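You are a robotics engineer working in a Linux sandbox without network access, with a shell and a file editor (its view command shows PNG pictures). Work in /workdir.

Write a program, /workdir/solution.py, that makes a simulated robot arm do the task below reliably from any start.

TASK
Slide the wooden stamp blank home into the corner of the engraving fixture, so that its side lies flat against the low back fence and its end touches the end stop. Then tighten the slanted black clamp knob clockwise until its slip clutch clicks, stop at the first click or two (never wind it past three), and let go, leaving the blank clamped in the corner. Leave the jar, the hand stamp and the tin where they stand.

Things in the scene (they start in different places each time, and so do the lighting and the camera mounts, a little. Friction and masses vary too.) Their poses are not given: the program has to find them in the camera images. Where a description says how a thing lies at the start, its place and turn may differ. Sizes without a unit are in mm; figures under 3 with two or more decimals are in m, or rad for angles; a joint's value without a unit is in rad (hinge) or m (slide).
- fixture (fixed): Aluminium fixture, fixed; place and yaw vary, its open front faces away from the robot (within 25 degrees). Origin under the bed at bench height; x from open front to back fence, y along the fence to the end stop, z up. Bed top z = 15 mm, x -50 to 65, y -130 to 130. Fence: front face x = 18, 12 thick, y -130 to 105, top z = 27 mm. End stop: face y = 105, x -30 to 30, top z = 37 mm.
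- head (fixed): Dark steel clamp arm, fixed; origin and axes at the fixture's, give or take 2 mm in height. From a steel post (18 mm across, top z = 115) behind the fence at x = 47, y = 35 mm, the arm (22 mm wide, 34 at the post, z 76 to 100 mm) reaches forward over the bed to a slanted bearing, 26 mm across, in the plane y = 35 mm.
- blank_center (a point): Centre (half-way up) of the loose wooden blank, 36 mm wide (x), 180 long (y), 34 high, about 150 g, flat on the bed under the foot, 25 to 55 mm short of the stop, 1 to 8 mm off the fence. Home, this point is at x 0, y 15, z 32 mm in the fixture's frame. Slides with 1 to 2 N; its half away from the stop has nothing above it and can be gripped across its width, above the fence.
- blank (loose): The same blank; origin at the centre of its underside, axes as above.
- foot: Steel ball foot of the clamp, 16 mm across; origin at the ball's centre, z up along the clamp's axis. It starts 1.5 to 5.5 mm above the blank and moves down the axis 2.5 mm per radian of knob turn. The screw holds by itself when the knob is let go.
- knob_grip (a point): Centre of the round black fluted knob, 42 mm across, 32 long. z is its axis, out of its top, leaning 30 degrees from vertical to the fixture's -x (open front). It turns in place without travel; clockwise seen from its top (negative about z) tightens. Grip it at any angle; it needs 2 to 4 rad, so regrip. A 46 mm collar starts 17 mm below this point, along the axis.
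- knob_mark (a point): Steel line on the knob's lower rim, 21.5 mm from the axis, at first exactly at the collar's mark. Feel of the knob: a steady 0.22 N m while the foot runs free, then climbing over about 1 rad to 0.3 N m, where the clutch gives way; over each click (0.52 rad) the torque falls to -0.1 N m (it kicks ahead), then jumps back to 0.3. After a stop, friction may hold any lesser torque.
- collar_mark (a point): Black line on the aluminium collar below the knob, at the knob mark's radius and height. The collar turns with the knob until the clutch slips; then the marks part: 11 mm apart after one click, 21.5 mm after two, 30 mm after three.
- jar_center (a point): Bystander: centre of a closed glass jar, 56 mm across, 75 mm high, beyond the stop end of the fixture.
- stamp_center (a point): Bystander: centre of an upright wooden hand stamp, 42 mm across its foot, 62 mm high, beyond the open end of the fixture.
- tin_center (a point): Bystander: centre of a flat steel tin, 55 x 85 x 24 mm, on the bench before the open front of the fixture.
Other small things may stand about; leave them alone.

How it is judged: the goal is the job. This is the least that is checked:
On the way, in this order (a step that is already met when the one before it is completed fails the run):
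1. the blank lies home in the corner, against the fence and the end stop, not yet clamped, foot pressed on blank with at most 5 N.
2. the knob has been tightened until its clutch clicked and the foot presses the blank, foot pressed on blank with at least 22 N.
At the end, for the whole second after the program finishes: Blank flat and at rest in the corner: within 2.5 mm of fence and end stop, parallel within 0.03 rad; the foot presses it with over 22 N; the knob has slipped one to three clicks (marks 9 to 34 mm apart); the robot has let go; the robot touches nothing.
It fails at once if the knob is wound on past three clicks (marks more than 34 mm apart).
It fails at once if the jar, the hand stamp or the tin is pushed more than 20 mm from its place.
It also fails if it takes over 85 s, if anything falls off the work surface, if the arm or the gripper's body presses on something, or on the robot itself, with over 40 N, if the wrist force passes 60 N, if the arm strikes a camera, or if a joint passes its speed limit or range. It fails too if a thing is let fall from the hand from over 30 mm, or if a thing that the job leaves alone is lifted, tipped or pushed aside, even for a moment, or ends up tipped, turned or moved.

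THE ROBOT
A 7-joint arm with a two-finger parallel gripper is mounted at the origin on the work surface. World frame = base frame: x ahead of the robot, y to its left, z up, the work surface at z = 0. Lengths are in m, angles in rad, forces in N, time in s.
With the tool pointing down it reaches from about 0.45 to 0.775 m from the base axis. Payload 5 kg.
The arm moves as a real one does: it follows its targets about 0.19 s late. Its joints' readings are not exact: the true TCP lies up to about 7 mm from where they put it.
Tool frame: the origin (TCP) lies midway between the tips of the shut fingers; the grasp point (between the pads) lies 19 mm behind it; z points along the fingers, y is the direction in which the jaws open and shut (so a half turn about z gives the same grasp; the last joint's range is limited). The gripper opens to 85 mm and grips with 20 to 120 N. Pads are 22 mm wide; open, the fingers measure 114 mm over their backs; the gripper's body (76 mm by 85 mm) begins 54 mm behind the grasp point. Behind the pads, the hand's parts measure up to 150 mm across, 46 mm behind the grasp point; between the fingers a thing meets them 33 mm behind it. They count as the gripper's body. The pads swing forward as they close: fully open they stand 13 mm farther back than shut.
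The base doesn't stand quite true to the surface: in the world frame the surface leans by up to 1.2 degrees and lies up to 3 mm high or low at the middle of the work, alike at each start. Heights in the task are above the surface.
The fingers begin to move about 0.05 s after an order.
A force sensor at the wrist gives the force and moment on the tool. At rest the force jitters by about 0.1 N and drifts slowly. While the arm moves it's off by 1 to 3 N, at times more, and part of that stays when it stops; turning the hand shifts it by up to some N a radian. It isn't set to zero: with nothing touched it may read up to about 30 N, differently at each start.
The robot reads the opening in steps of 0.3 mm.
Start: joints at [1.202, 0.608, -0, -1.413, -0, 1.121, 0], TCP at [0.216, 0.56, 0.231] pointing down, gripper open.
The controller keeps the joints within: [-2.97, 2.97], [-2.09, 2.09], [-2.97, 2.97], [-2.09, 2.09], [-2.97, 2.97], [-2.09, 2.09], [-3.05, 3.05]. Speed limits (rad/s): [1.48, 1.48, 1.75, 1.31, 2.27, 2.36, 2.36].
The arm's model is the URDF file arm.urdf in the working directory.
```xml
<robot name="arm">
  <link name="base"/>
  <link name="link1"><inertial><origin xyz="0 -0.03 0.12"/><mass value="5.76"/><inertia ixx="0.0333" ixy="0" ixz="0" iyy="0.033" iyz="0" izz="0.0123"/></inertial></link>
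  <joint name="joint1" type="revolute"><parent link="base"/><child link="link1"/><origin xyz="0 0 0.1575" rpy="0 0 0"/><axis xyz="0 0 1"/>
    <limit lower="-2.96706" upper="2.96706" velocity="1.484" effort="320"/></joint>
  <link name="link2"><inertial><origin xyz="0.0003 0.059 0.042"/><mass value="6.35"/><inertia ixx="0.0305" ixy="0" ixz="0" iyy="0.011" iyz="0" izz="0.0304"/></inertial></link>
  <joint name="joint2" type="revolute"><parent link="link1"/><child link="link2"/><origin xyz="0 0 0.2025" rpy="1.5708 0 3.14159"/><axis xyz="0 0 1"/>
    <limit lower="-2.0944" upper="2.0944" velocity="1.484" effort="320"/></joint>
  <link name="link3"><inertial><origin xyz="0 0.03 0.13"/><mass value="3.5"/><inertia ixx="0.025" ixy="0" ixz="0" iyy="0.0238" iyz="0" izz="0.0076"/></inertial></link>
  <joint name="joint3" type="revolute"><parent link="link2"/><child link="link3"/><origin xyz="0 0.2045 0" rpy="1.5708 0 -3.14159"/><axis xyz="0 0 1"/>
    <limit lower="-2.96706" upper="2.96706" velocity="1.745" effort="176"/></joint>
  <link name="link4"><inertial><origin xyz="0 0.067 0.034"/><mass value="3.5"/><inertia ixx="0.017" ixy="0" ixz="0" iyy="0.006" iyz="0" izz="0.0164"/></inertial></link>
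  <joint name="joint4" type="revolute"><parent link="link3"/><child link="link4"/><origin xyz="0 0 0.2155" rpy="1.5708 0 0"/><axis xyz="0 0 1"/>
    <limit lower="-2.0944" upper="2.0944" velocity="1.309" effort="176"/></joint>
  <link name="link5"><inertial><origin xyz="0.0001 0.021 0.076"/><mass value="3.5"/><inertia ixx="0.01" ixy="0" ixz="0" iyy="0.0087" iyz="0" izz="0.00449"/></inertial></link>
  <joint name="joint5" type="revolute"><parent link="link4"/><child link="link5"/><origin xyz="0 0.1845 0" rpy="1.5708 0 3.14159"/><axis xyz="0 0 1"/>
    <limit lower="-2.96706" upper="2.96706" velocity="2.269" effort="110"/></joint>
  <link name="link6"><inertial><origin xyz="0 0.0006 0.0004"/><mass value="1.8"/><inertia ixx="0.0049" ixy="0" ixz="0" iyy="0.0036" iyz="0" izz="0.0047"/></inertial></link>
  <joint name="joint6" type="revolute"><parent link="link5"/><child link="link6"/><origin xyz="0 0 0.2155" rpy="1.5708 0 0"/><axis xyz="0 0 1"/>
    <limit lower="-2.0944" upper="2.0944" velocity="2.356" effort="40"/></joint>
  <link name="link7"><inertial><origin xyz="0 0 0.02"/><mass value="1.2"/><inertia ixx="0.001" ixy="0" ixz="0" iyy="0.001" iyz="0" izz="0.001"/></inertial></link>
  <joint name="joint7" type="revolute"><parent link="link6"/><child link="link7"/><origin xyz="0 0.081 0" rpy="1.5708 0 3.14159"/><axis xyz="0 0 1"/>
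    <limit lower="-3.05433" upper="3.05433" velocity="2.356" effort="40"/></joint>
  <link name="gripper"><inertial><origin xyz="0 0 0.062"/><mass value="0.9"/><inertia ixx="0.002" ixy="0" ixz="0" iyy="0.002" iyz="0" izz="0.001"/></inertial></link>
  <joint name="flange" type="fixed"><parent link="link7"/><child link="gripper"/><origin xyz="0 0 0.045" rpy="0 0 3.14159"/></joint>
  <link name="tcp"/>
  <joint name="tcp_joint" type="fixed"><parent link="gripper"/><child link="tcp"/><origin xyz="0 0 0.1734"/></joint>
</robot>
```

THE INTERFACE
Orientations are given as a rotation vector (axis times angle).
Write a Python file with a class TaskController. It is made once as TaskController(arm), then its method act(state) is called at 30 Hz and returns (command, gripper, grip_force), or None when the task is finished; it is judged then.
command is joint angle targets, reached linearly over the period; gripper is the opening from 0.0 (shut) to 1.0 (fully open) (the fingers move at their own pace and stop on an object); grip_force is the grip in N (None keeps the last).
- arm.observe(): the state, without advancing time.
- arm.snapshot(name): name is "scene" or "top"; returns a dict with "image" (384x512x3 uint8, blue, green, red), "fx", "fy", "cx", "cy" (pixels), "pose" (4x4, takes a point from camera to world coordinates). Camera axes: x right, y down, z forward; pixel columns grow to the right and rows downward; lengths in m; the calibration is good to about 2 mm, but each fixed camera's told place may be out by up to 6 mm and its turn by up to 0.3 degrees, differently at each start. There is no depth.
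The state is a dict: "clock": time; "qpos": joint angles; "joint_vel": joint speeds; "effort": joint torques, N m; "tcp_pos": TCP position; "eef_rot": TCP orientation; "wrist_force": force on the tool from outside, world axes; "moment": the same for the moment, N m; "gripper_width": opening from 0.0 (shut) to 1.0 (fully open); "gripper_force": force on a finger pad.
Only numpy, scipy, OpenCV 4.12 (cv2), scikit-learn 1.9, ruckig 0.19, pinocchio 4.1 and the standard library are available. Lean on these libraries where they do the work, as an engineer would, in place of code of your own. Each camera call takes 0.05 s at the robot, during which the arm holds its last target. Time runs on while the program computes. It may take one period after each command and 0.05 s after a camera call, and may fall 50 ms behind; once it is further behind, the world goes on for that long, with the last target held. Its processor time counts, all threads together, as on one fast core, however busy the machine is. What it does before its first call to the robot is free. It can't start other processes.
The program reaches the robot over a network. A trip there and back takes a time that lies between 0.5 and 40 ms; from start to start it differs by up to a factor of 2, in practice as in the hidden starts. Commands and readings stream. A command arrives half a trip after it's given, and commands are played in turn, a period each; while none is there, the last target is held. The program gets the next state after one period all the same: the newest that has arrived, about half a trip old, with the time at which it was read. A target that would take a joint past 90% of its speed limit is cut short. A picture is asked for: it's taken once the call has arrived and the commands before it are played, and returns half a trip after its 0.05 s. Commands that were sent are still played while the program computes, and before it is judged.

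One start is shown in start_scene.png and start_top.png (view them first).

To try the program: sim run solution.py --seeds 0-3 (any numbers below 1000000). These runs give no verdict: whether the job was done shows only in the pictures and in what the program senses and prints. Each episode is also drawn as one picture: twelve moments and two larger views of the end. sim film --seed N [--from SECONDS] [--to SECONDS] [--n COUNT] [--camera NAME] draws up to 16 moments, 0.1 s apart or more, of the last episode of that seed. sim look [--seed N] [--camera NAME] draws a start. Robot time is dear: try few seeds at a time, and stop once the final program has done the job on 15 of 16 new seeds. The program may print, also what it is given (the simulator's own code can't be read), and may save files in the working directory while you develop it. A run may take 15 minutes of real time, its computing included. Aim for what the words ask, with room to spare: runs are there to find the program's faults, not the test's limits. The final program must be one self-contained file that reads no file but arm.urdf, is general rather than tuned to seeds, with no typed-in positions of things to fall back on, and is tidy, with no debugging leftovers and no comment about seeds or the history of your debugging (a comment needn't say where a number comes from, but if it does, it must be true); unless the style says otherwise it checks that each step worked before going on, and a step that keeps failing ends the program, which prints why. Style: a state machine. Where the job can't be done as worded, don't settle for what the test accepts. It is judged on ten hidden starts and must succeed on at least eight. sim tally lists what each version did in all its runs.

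View /workdir/start_scene.png

View /workdir/start_top.png

```bash
cd /workdir; ls -la; sim --help; sim run --help; sim look --help; sim film --help; nproc; python3 --version
```

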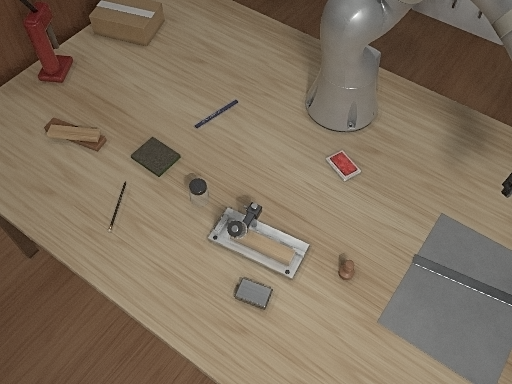

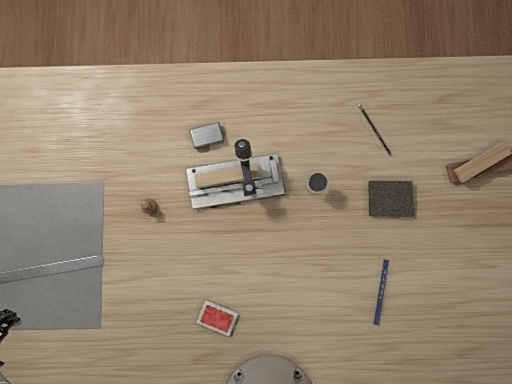

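```text
total 536
drwxr-xr-x  3 agent agent   4096 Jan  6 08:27 .
drwxr-xr-x 23 root  root    4096 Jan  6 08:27 ..
-rw-r--r--  1 agent agent   3293 Jan  1  1970 arm.urdf
drwxr-xr-x  2 agent agent   4096 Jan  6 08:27 pics
-rw-r--r--  1 agent agent 269513 Jan  1  1970 start_scene.png
-rw-r--r--  1 agent agent 260302 Jan  1  1970 start_top.png
usage: sim [-h] {run,look,film,tally} ...

positional arguments:
  {run,look,film,tally}

options:
  -h, --help            show this help message and exit
usage: sim run [-h] [--seeds SEEDS] [--film] program

positional arguments:
  program

options:
  -h, --help     show this help message and exit
  --seeds SEEDS
  --film
usage: sim look [-h] [--seed SEED] [--camera CAMERA]

options:
  -h, --help       show this help message and exit
  --seed SEED
  --camera CAMERA
usage: sim film [-h] [--seed SEED] [--from START] [--to STOP] [--n N]
                [--camera CAMERA]

options:
  -h, --help       show this help message and exit
  --seed SEED
  --from START
  --to STOP
  --n N
  --camera CAMERA
4
Python 3.13.15
```

```bash
cd /workdir; mkdir -p dev data; cat > dev/probe.py <<'E'
import numpy as np, pickle, os, time
class TaskController:
    def __init__(self, arm):
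        self.arm=arm
    def act(self, s):
        d={'state':s}
        for n in ('scene','top'):
            d[n]=[self.arm.snapshot(n) for _ in range(3)]
        print(s); print({k:v for k,v in d['top'][0].items() if k!='image'}); print({k:v for k,v in d['scene'][0].items() if k!='image'})
        print(self.arm.observe()['clock'])
        pickle.dump(d,open('data/p_%d.pkl'%time.time_ns(),'wb'))
        return None
E
sim run dev/probe.py --seeds 0-1; ls data pics; sim look --seed 2; sim tally
```

```text
seed 0: ran (1.61 s)
  peaks (forces smoothed over 0.04 s; joint_speed as a share of its limit): {'wrist_N': 0.03, 'joint_speed': 0.0}
  printed:
    {'clock': 0.0, 'qpos': array([ 1.20199842e+00,  6.07799326e-01,  3.19946817e-06, -1.41319904e+00,
            3.00129569e-08,  1.12059367e+00,  3.19608745e-06]), 'joint_vel': array([-0.0028817 , -0.00113582, -0.00234521, -0.00014885,  0.00125763,
            0.00431034,  0.00032367]), 'effort': array([ 8.64683959e-01, -5.81937883e+01, -1.69442508e-02,  2.39263711e+01,
           -5.96735855e-01, -1.41309537e-02,  1.49020105e-02]), 'tcp_pos': array([0.21629136, 0.55964818, 0.23132184]), 'eef_rot': array([-2.59109350e+00, -1.77646477e+00,  8.52627635e-07]), 'wrist_force': array([  3.6484754 ,   7.0335237 , -11.78250124]), 'moment': array([ 0.16548215, -0.21699146, -0.08016483]), 'gripper_force': 0.0, 'gripper_width': 1.0008196721311475}
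    {'fx': 448.71195580868283, 'fy': 448.71195580868283, 'cx': 254.31657704319255, 'cy': 192.42464690290083, 'pose': array([[-0.00736934, -0.98520782,  0.17120528,  0.36672012],
           [-0.99995632,  0.00627624, -0.00692509,  0.01226733],
           [ 0.00574813, -0.17124884, -0.98521104,  1.23268414],
           [ 0.        ,  0.        ,  0.        ,  1.        ]])}
    {'fx': 483.54851894481226, 'fy': 483.54851894481226, 'cx': 250.47767546881965, 'cy': 198.48321591253188, 'pose': array([[-0.60409881,  0.68207708, -0.41211102,  1.07867753],
           [ 0.79689544,  0.51397783, -0.31746565,  0.43188623],
           [-0.00472012, -0.52019002, -0.85403751,  1.20427861],
           [ 0.        ,  0.        ,  0.        ,  1.        ]])}
    0.3083
seed 1: ran (1.61 s)
  peaks (forces smoothed over 0.04 s; joint_speed as a share of its limit): {'wrist_N': 0.03, 'joint_speed': 0.0}
  printed:
    {'clock': 0.0, 'qpos': array([ 1.20200042e+00,  6.07801154e-01,  4.18019370e-07, -1.41320103e+00,
            5.93422811e-07,  1.12059895e+00, -7.46104300e-07]), 'joint_vel': array([-0.00248412, -0.0001261 ,  0.002842  ,  0.00220322,  0.00159891,
            0.00224659,  0.00110261]), 'effort': array([ 8.66851820e-01, -5.81776574e+01, -9.18951845e-03,  2.39455732e+01,
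           -5.82366616e-01, -7.93554145e-03,  1.46494433e-02]), 'tcp_pos': array([0.21629058, 0.55964553, 0.23132003]), 'eef_rot': array([ 2.59108859e+00,  1.77646790e+00, -1.16669608e-05]), 'wrist_force': array([ 1.05325246, -6.69018089, -3.03787034]), 'moment': array([-0.07036413,  0.01784605, -0.07990265]), 'gripper_force': 0.0, 'gripper_width': 1.0008196721311475}
    {'fx': 448.71195580868283, 'fy': 448.71195580868283, 'cx': 254.31657704319255, 'cy': 192.42464690290083, 'pose': array([[-1.98869264e-02, -9.83504645e-01,  1.79786328e-01,
             3.48907601e-01],
           [-9.99802179e-01,  1.96233421e-02, -3.24465265e-03,
             2.29244488e-02],
           [-3.36877659e-04, -1.79815288e-01, -9.83700335e-01,
             1.25344173e+00],
           [ 0.00000000e+00,  0.00000000e+00,  0.00000000e+00,
             1.00000000e+00]])}
    {'fx': 483.54851894481226, 'fy': 483.54851894481226, 'cx': 250.47767546881965, 'cy': 198.48321591253188, 'pose': array([[-0.57273744,  0.70197359, -0.423326  ,  1.08203252],
           [ 0.81971329,  0.48636165, -0.30252681,  0.41031752],
           [-0.0064763 , -0.52027438, -0.8539746 ,  1.16603603],
           [ 0.        ,  0.        ,  0.        ,  1.        ]])}
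    0.3083
2 run
data:
p_1799224113971564378.pkl
p_1799224114146649639.pkl

pics:
picture: /workdir/pics/look_1.png
version 1, dev/probe.py: 2 runs, on seeds 0-1; peak wrist force 0 N, highest fall 0 mm, largest shift of a thing to be left alone 0 mm
The program as it stands hasn't run.
```

```bash
cd /workdir; cat > dev/view.py <<'E'
import pickle,glob,cv2,numpy as np,sys
fs=sorted(glob.glob('data/p_*.pkl'))
rows=[]
for f in fs[:2]:
    d=pickle.load(open(f,'rb')); row=[]
    for n in ('top','scene'):
        c=d[n][0]; T=np.linalg.inv(c['pose']); p=T[:3,:3]@[0.6,0.03,0.03]+T[:3,3]
        u=int(c['fx']*p[0]/p[2]+c['cx']); v=int(c['fy']*p[1]/p[2]+c['cy'])
        im=np.mean([x['image'] for x in d[n]],0).astype(np.uint8)
        print(np.std(d[n][0]['image'].astype(float)-d[n][1]['image'])/1.414)
        row.append(cv2.resize(im[v-55:v+55,u-80:u+80],None,fx=6,fy=6,interpolation=cv2.INTER_CUBIC))
    rows.append(np.hstack(row))
cv2.imwrite('dev/v.png',np.vstack(rows))
E
python3 dev/view.py
```

View /workdir/dev/v.png

View /workdir/pics/look_1.png

```text
2.8399564604767784
1.9307463997583347
2.741380269307389
2.130724155029301
```

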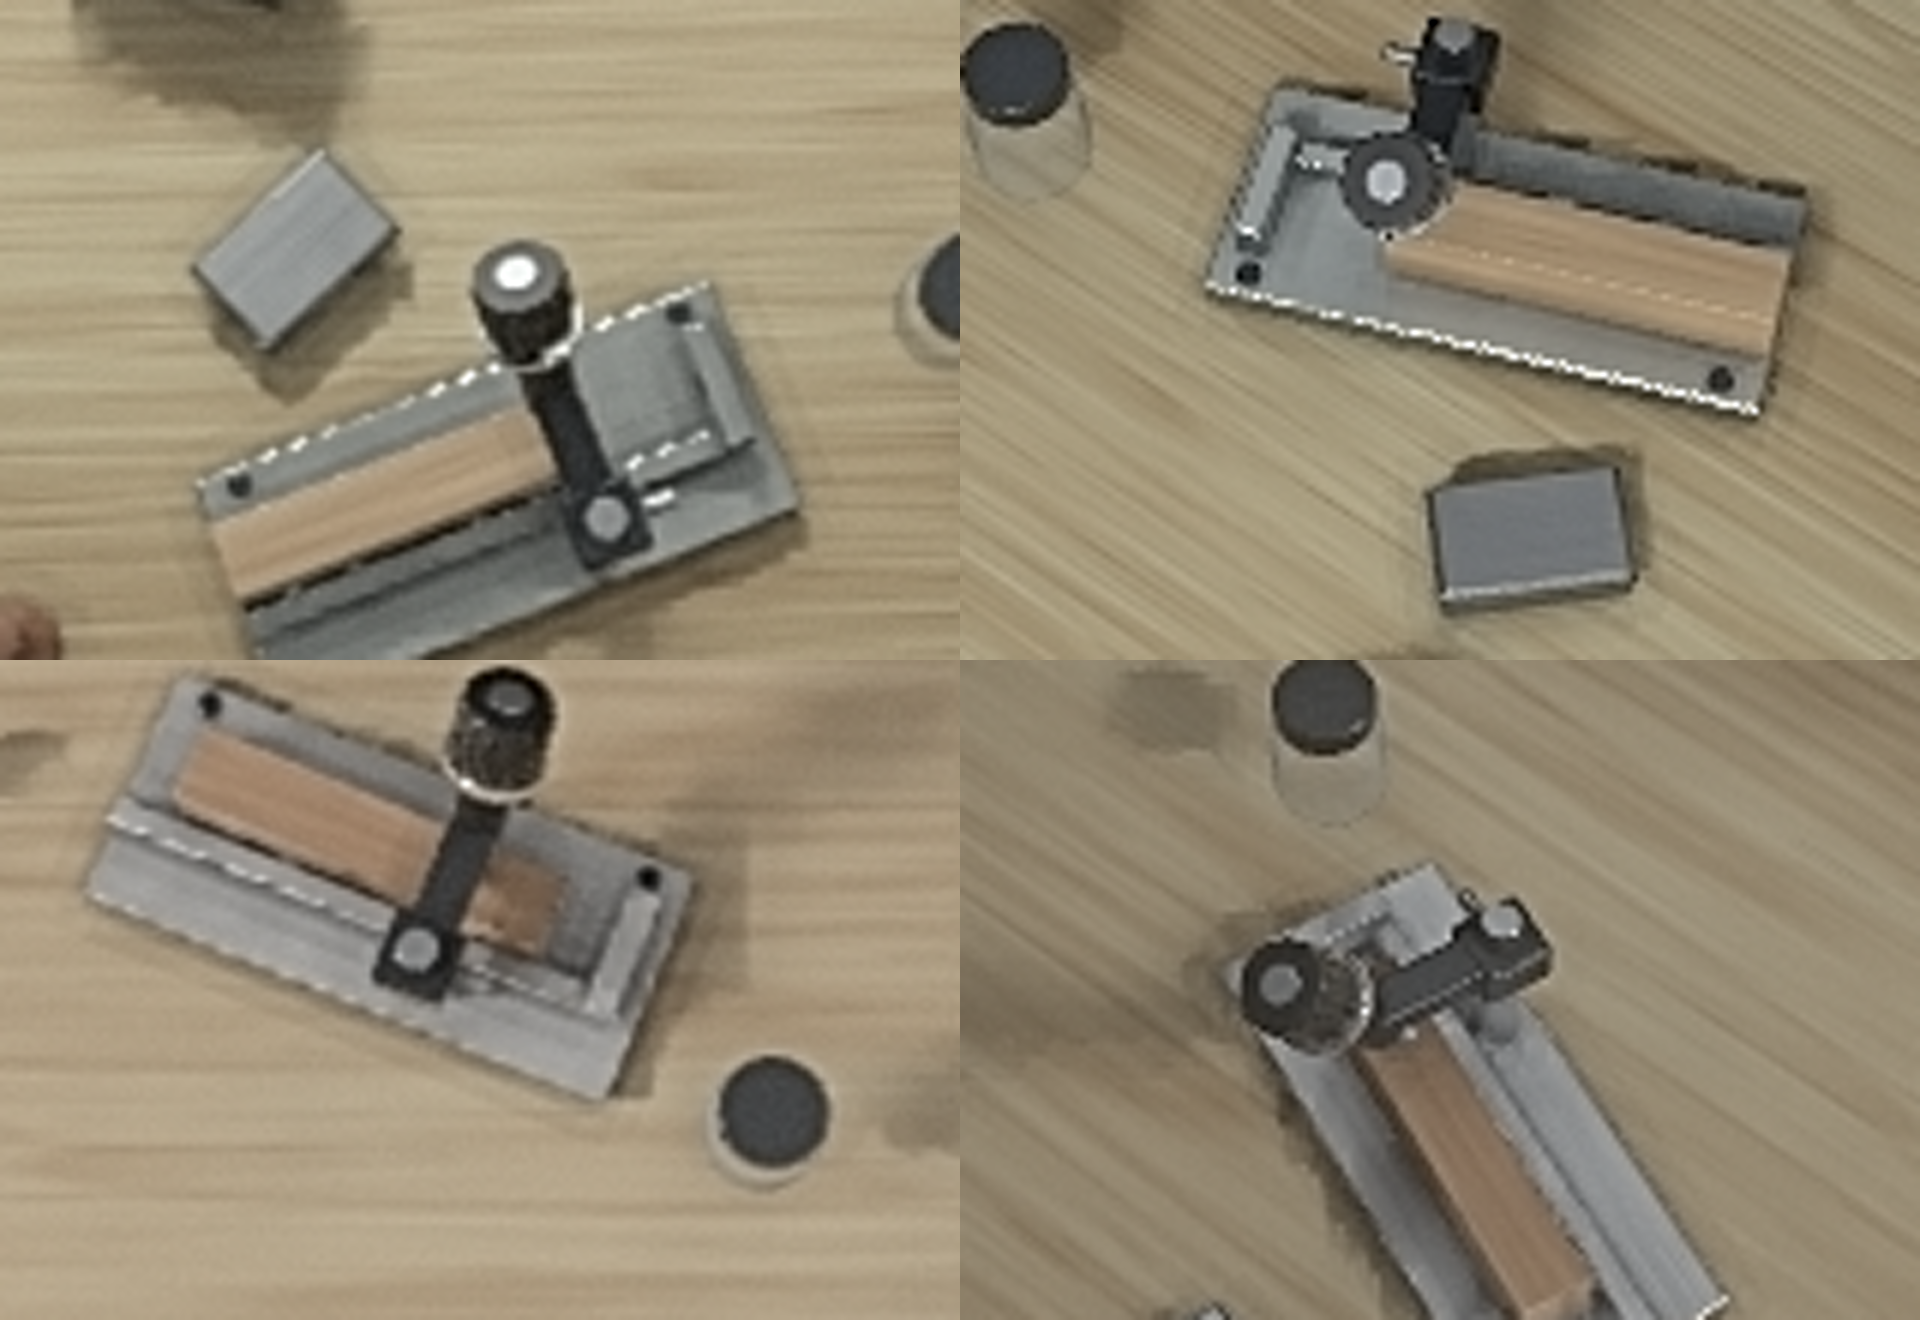

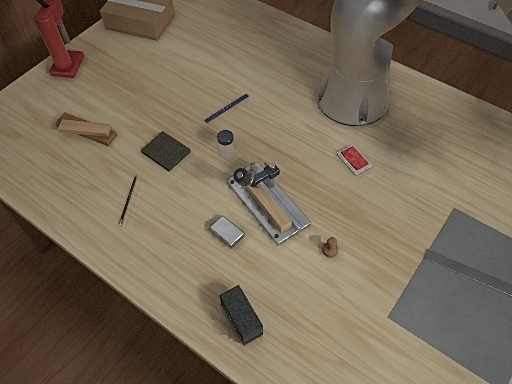

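```bash
cd /workdir; sed -i '/print/d' dev/probe.py; sim run dev/probe.py --seeds 2-13 | grep -c ran; cat > dev/view.py <<'E'
import pickle,glob,cv2,numpy as np,sys
fs=sorted(glob.glob('data/p_*.pkl'))
t=[cv2.resize(pickle.load(open(f,'rb'))['top'][0]['image'][70:290,110:400],None,fx=1.7,fy=1.7) for f in fs[2:14]]
cv2.imwrite('dev/v.png',np.vstack([np.hstack(t[i:i+4]) for i in (0,4,8)]))
E
python3 dev/view.py
```

View /workdir/dev/v.png

```text
12
```

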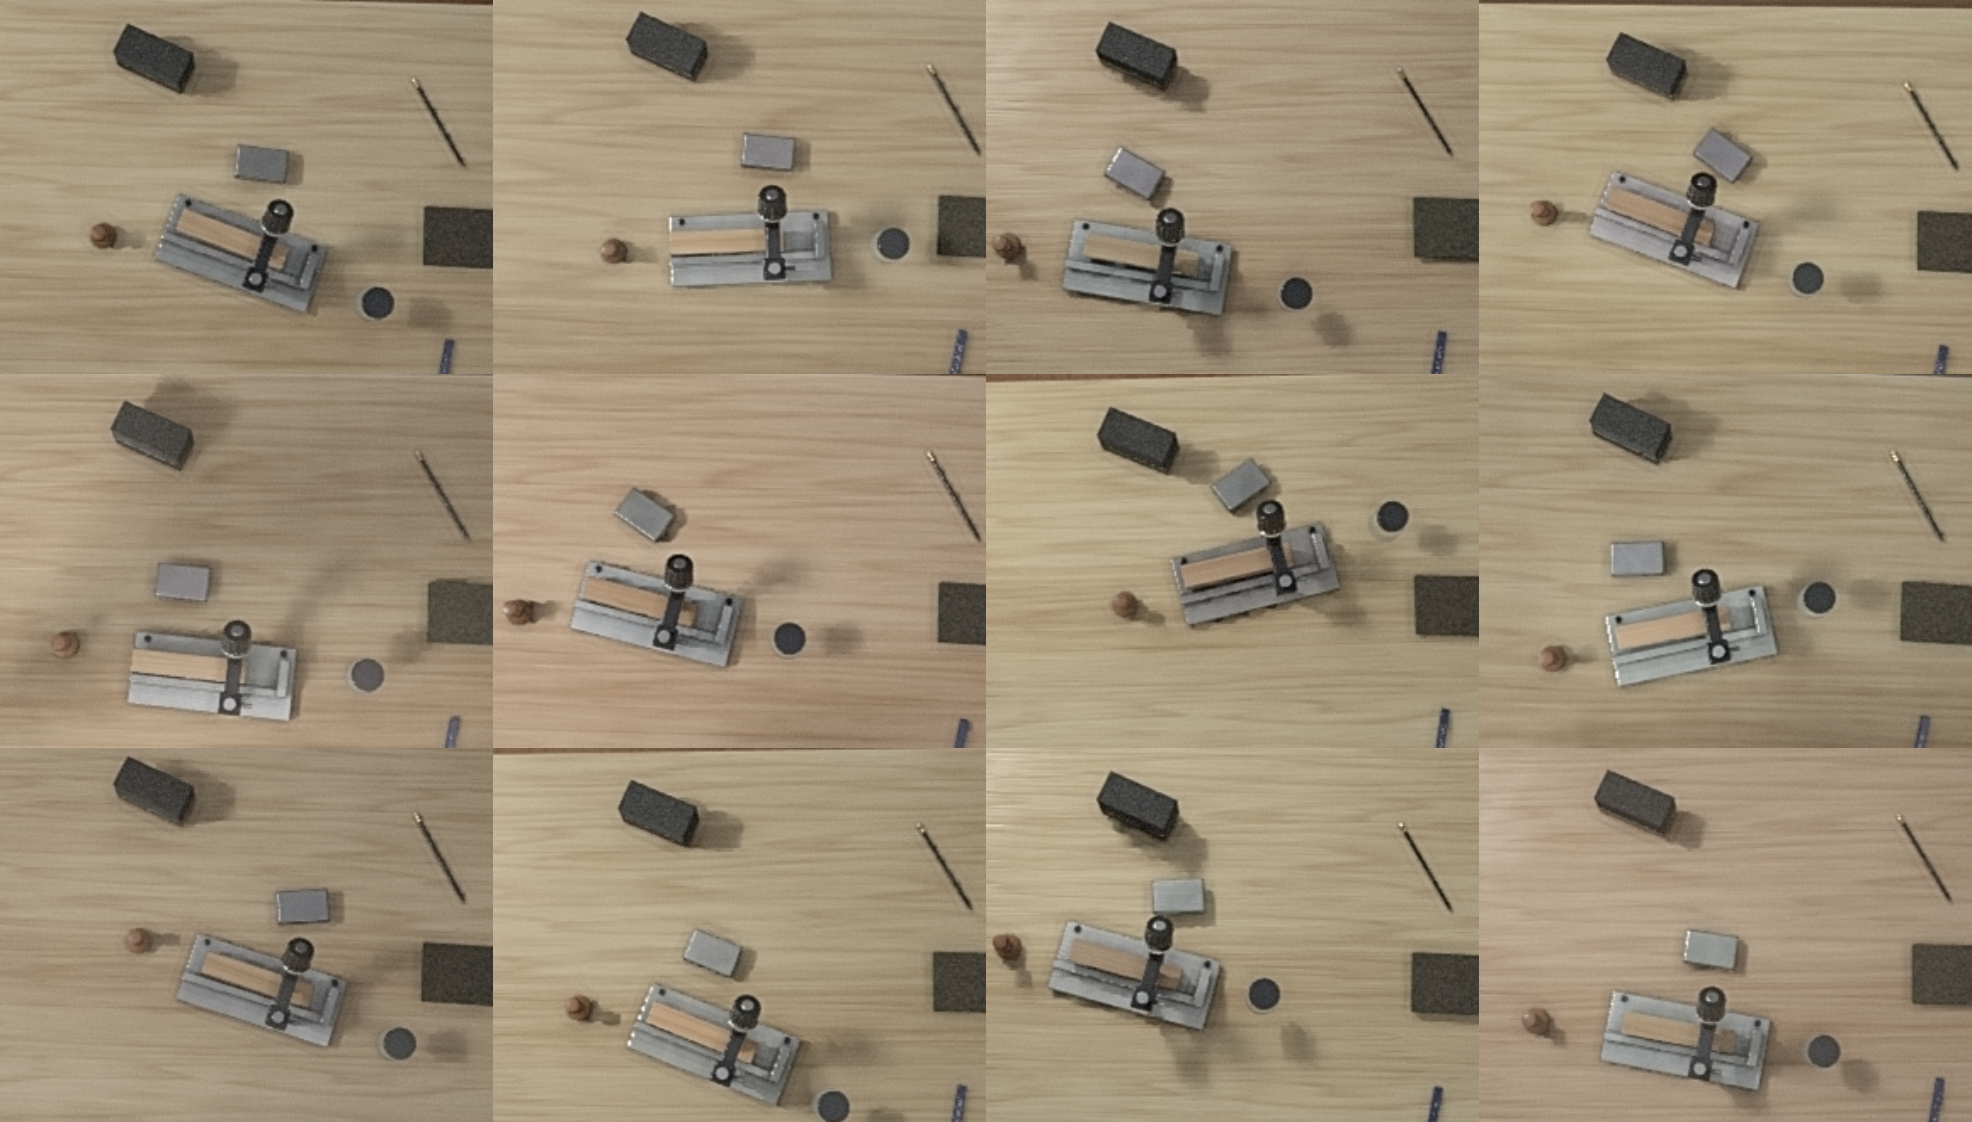

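```bash
cd /workdir; cat > dev/vis.py <<'E'
import itertools
import cv2, numpy as np
from scipy.optimize import least_squares
from scipy.spatial.transform import Rotation
cv2.setNumThreads(1)
MM=1e-3
KNOB_AXIS=np.array([-0.5,0,np.sqrt(0.75)])
def rot_z(a): return Rotation.from_rotvec([0,0,a]).as_matrix()
def box(xs,ys,zs): return np.array(list(itertools.product(xs,ys,zs)))*MM
def cylinder(c,axis,d,span):
    a=np.linspace(0,2*np.pi,20,endpoint=False)[:,None]
    y=np.array([0,1.,0]); ring=(np.cos(a)*y+np.sin(a)*np.cross(y,axis))*d/2
    return np.vstack([c+(ring+s*np.asarray(axis))*MM for s in span])
def parts(blank,knob):
    b=box((-18,18),(-90,90),(15,49))@rot_z(blank[2]).T+[blank[0],blank[1],0]
    return [(0,box((-50,65),(-130,130),(0,15))),(0,box((18,30),(-130,105),(15,27))),(0,box((-30,30),(105,117),(15,37))),
      (1,b),(2,box((30,64),(18,52),(76,100))),(2,box((-20,30),(24,46),(76,100))),(2,cylinder(knob,KNOB_AXIS,26,(-62,-24))),
      (0,cylinder(np.array([.047,.035,0]),(0,0,1),18,(100,115))),(0,cylinder(knob,KNOB_AXIS,46,(-23,-17))),(3,cylinder(knob,KNOB_AXIS,42,(-16,16))),(4,cylinder(knob,KNOB_AXIS,17,(16,16.5)))]
class View:
    def __init__(s,shots):
        c=shots[0]; s.img=np.mean([x['image'] for x in shots],0).astype(np.float32)
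        s.P=np.array([[c['fx'],0,c['cx']],[0,c['fy'],c['cy']],[0,0,1]])@np.linalg.inv(c['pose'])[:3]
        b,g,r=cv2.split(s.img)
        s.warm=(r-b)/(r+b+20); s.lum=np.log(g+20)
    def project(s,p):
        h=p@s.P[:,:3].T+s.P[:,3]; return h[:,:2]/h[:,2:]
def coarse(v):
    cell=.004; x0,y0=.25,-.5; n=(160,250)
    H=v.P@np.array([[0,cell,x0],[cell,0,y0],[0,0,.02],[0,0,1]])
    plan=cv2.warpPerspective(v.warm,H,n[::-1],flags=cv2.INTER_LINEAR|cv2.WARP_INVERSE_MAP,borderMode=cv2.BORDER_REPLICATE)
    gx,gy=np.meshgrid(*[np.arange(-42,43)*cell]*2,indexing='ij'); best=(-1,)
    for yaw in np.pi+np.radians(np.arange(-48,49,4)):
        x=np.cos(yaw)*gx+np.sin(yaw)*gy; y=-np.sin(yaw)*gx+np.cos(yaw)*gy
        t=np.ones_like(x,np.float32); t[(x>-.05)&(x<.065)&(abs(y)<.13)]=0; t[(abs(x+.005)<.018)&(y>-.115)&(y<.02)]=1
        m=((x>-.075)&(x<.09)&(abs(y)<.155)).astype(np.float32)
        t=(t-(t*m).sum()/m.sum())*m; t/=abs(t).sum()/2
        sc=cv2.matchTemplate(plan,t,cv2.TM_CCORR); _,mx,_,(j,i)=cv2.minMaxLoc(sc)
        if mx>best[0]: best=(mx,np.array([x0+(i+42)*cell,y0+(j+42)*cell,yaw]))
    return best
SS=4
def render(v,roi,pose,blank,knob):
    u0,v0,w,h=roi; lab=np.zeros((h*SS,w*SS),np.uint8); R=rot_z(pose[2])
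    for k,p in parts(blank,knob):
        uv=(v.project(p@R.T+[pose[0],pose[1],0])-[u0,v0]+.5)*SS-.5
        cv2.fillConvexPoly(lab,cv2.convexHull(np.round(uv*16).astype(np.int32)),k+1,shift=4)
    return np.stack([cv2.GaussianBlur(cv2.resize((lab==k).astype(np.float32),(w,h),interpolation=cv2.INTER_AREA),(0,0),1.0) for k in range(6)],-1)
def setup(v,pose):
    uv=v.project(box((-85,85),(-150,150),(0,170))@rot_z(pose[2]).T+[pose[0],pose[1],0])
    roi=cv2.boundingRect(uv.astype(np.float32)); u0,v0,w,h=roi
    f=np.dstack([v.warm/.04,v.lum/.35])[v0:v0+h,u0:u0+w]
    return roi,cv2.GaussianBlur(f,(0,0),.6).reshape(-1,2)
def resid(v,roi,f,pose,blank,knob):
    A=render(v,roi,pose,blank,knob).reshape(-1,6).astype(float)
    return (f-A@np.linalg.solve(A.T@A+1e-6*np.eye(6),A.T@f)).ravel()
def gn(fun,x,st,it=8):
    for _ in range(it):
        r=fun(x); J=np.stack([(fun(x+d)-fun(x-d))/2 for d in np.diag(st)],1)
        w=1/(1+(r/1.5)**2); dx=-np.linalg.solve(J.T@(J*w[:,None])+1e-3*np.eye(len(x)),J.T@(w*r)); x=x+dx*st
        if abs(dx).max()<.05: break
    return x,np.sqrt(np.mean(r**2))
if __name__=='__main__':
    import pickle,glob,time
    np.set_printoptions(precision=1,suppress=True,linewidth=200); tiles=[]
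    for fn in sorted(glob.glob('data/p_*.pkl')):
        d=pickle.load(open(fn,'rb')); vs=[View(d[n]) for n in('top','scene')]
        t=time.time(); cs=[coarse(v) for v in vs]; t=time.time()-t
        su=[setup(v,c[1]) for v,c in zip(vs,cs)]
        kn=lambda x:np.array([x[9],.035,x[10]])
        fun=lambda x:np.concatenate([resid(vs[i],*su[i],x[3*i:3*i+3],x[6:9],kn(x)) for i in(0,1)])
        x,e=gn(fun,np.r_[cs[0][1],cs[1][1],-.004,-.025,0,-.05,.145],np.array([1,1,8,1,1,8,1,1,10,1,1])*MM,20)
        x[[2,5]]-=np.pi
        print('%.2f %.2f t%.2f e%.2f'%(cs[0][0],cs[1][0],t,e),x[:3]*1e3,(x[3:6]-x[:3])*1e3,x[6:9]*1e3,x[9:]*1e3)
        x[[2,5]]+=np.pi
        for i in (0,1):
            v=vs[i]; p=x[3*i:3*i+3]; c=v.project(np.array([[p[0],p[1],.04]]))[0].astype(int)-[65,50]
            im=cv2.resize(v.img[c[1]:c[1]+100,c[0]:c[0]+130].astype(np.uint8),None,fx=5,fy=5,interpolation=cv2.INTER_CUBIC)
            for k,q in parts(x[6:9],kn(x)):
                uv=(v.project(q@rot_z(p[2]).T+[p[0],p[1],0])-c+.5)*5-.5
                cv2.polylines(im,[cv2.convexHull(np.round(uv).astype(np.int32))],True,(0,255,0),1)
            tiles.append(im)
    cv2.imwrite('dev/v.png',np.vstack([np.hstack(tiles[i:6:2]) for i in(0,1)]))
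E
OMP_NUM_THREADS=1 python3 dev/vis.py
```

View /workdir/dev/v.png

```text
0.11 0.10 t0.02 e0.61 [537.   28.1 364.1] [  7.4  -7.6 -23.4] [ -3.2 -46.8   2.8] [-47.2 139.5]
0.09 0.09 t0.02 e0.62 [ 662.9   72.5 -393.2] [-16.4  -4.3   2.8] [ -4.5 -12.9 -19.5] [-48.9 137.3]
0.11 0.11 t0.02 e0.67 [ 516.1    7.7 -327.5] [-8.6  5.3 -9.1] [ -6.1 -21.3 -13.6] [-46.8 134.3]
0.10 0.09 t0.02 e0.61 [499.2  12.1  68.9] [ -0.8   1.7 -20.7] [ -2.4 -38.6  -4.7] [-47.3 134.8]
0.11 0.11 t0.02 e0.82 [ 482.4  142.8 -176.7] [-2.7 -5.5 -8.7] [ -7.5  -9.8 -16.8] [-47.4 135.4]
0.09 0.09 t0.02 e0.67 [ 552.5  106.4 -342. ] [-4.4 -1.9 -2.1] [ -2.7 -24.4   0.8] [-48.3 136.3]
0.10 0.09 t0.02 e0.68 [435.6  53.7 -98.2] [  4.8   1.4 -17.7] [ -4.4 -37.9   7.9] [-47.9 135.1]
0.11 0.11 t0.02 e0.71 [ 527.9  160.9 -214.8] [ -5.5   3.1 -17.9] [ -3.4 -25.9  -8.4] [-47.5 134. ]
0.10 0.10 t0.02 e0.71 [610.4 -25.8 223.8] [-11.1   0.2 -18.6] [ -7.3 -27.4 -15.5] [-47.5 137.9]
0.10 0.09 t0.02 e0.65 [495.4  50.1 228.4] [  2.7  -1.2 -18.4] [ -7.6 -25.7 -17.1] [-47.4 135.1]
0.10 0.09 t0.02 e0.59 [ 504.5  -29.5 -288.3] [  0.4   2.1 -12.9] [ -6.3 -12.2   5.4] [-48.2 134.7]
0.10 0.10 t0.02 e0.79 [ 436.8   66.9 -375.5] [  0.1  -5.7 -15.3] [ -2.2 -22.7  -0.1] [-48.5 132.5]
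0.10 0.11 t0.02 e0.81 [ 552.4  163.2 -261.6] [ 1.4 -4.3 -1.9] [ -0.7 -13.8  -5.3] [-47.7 139. ]
0.10 0.10 t0.02 e0.78 [ 442.8   82.2 -191.8] [ -7.6  -4.8 -14.8] [ -1.6 -10.8  -0. ] [-47.3 134.6]
```

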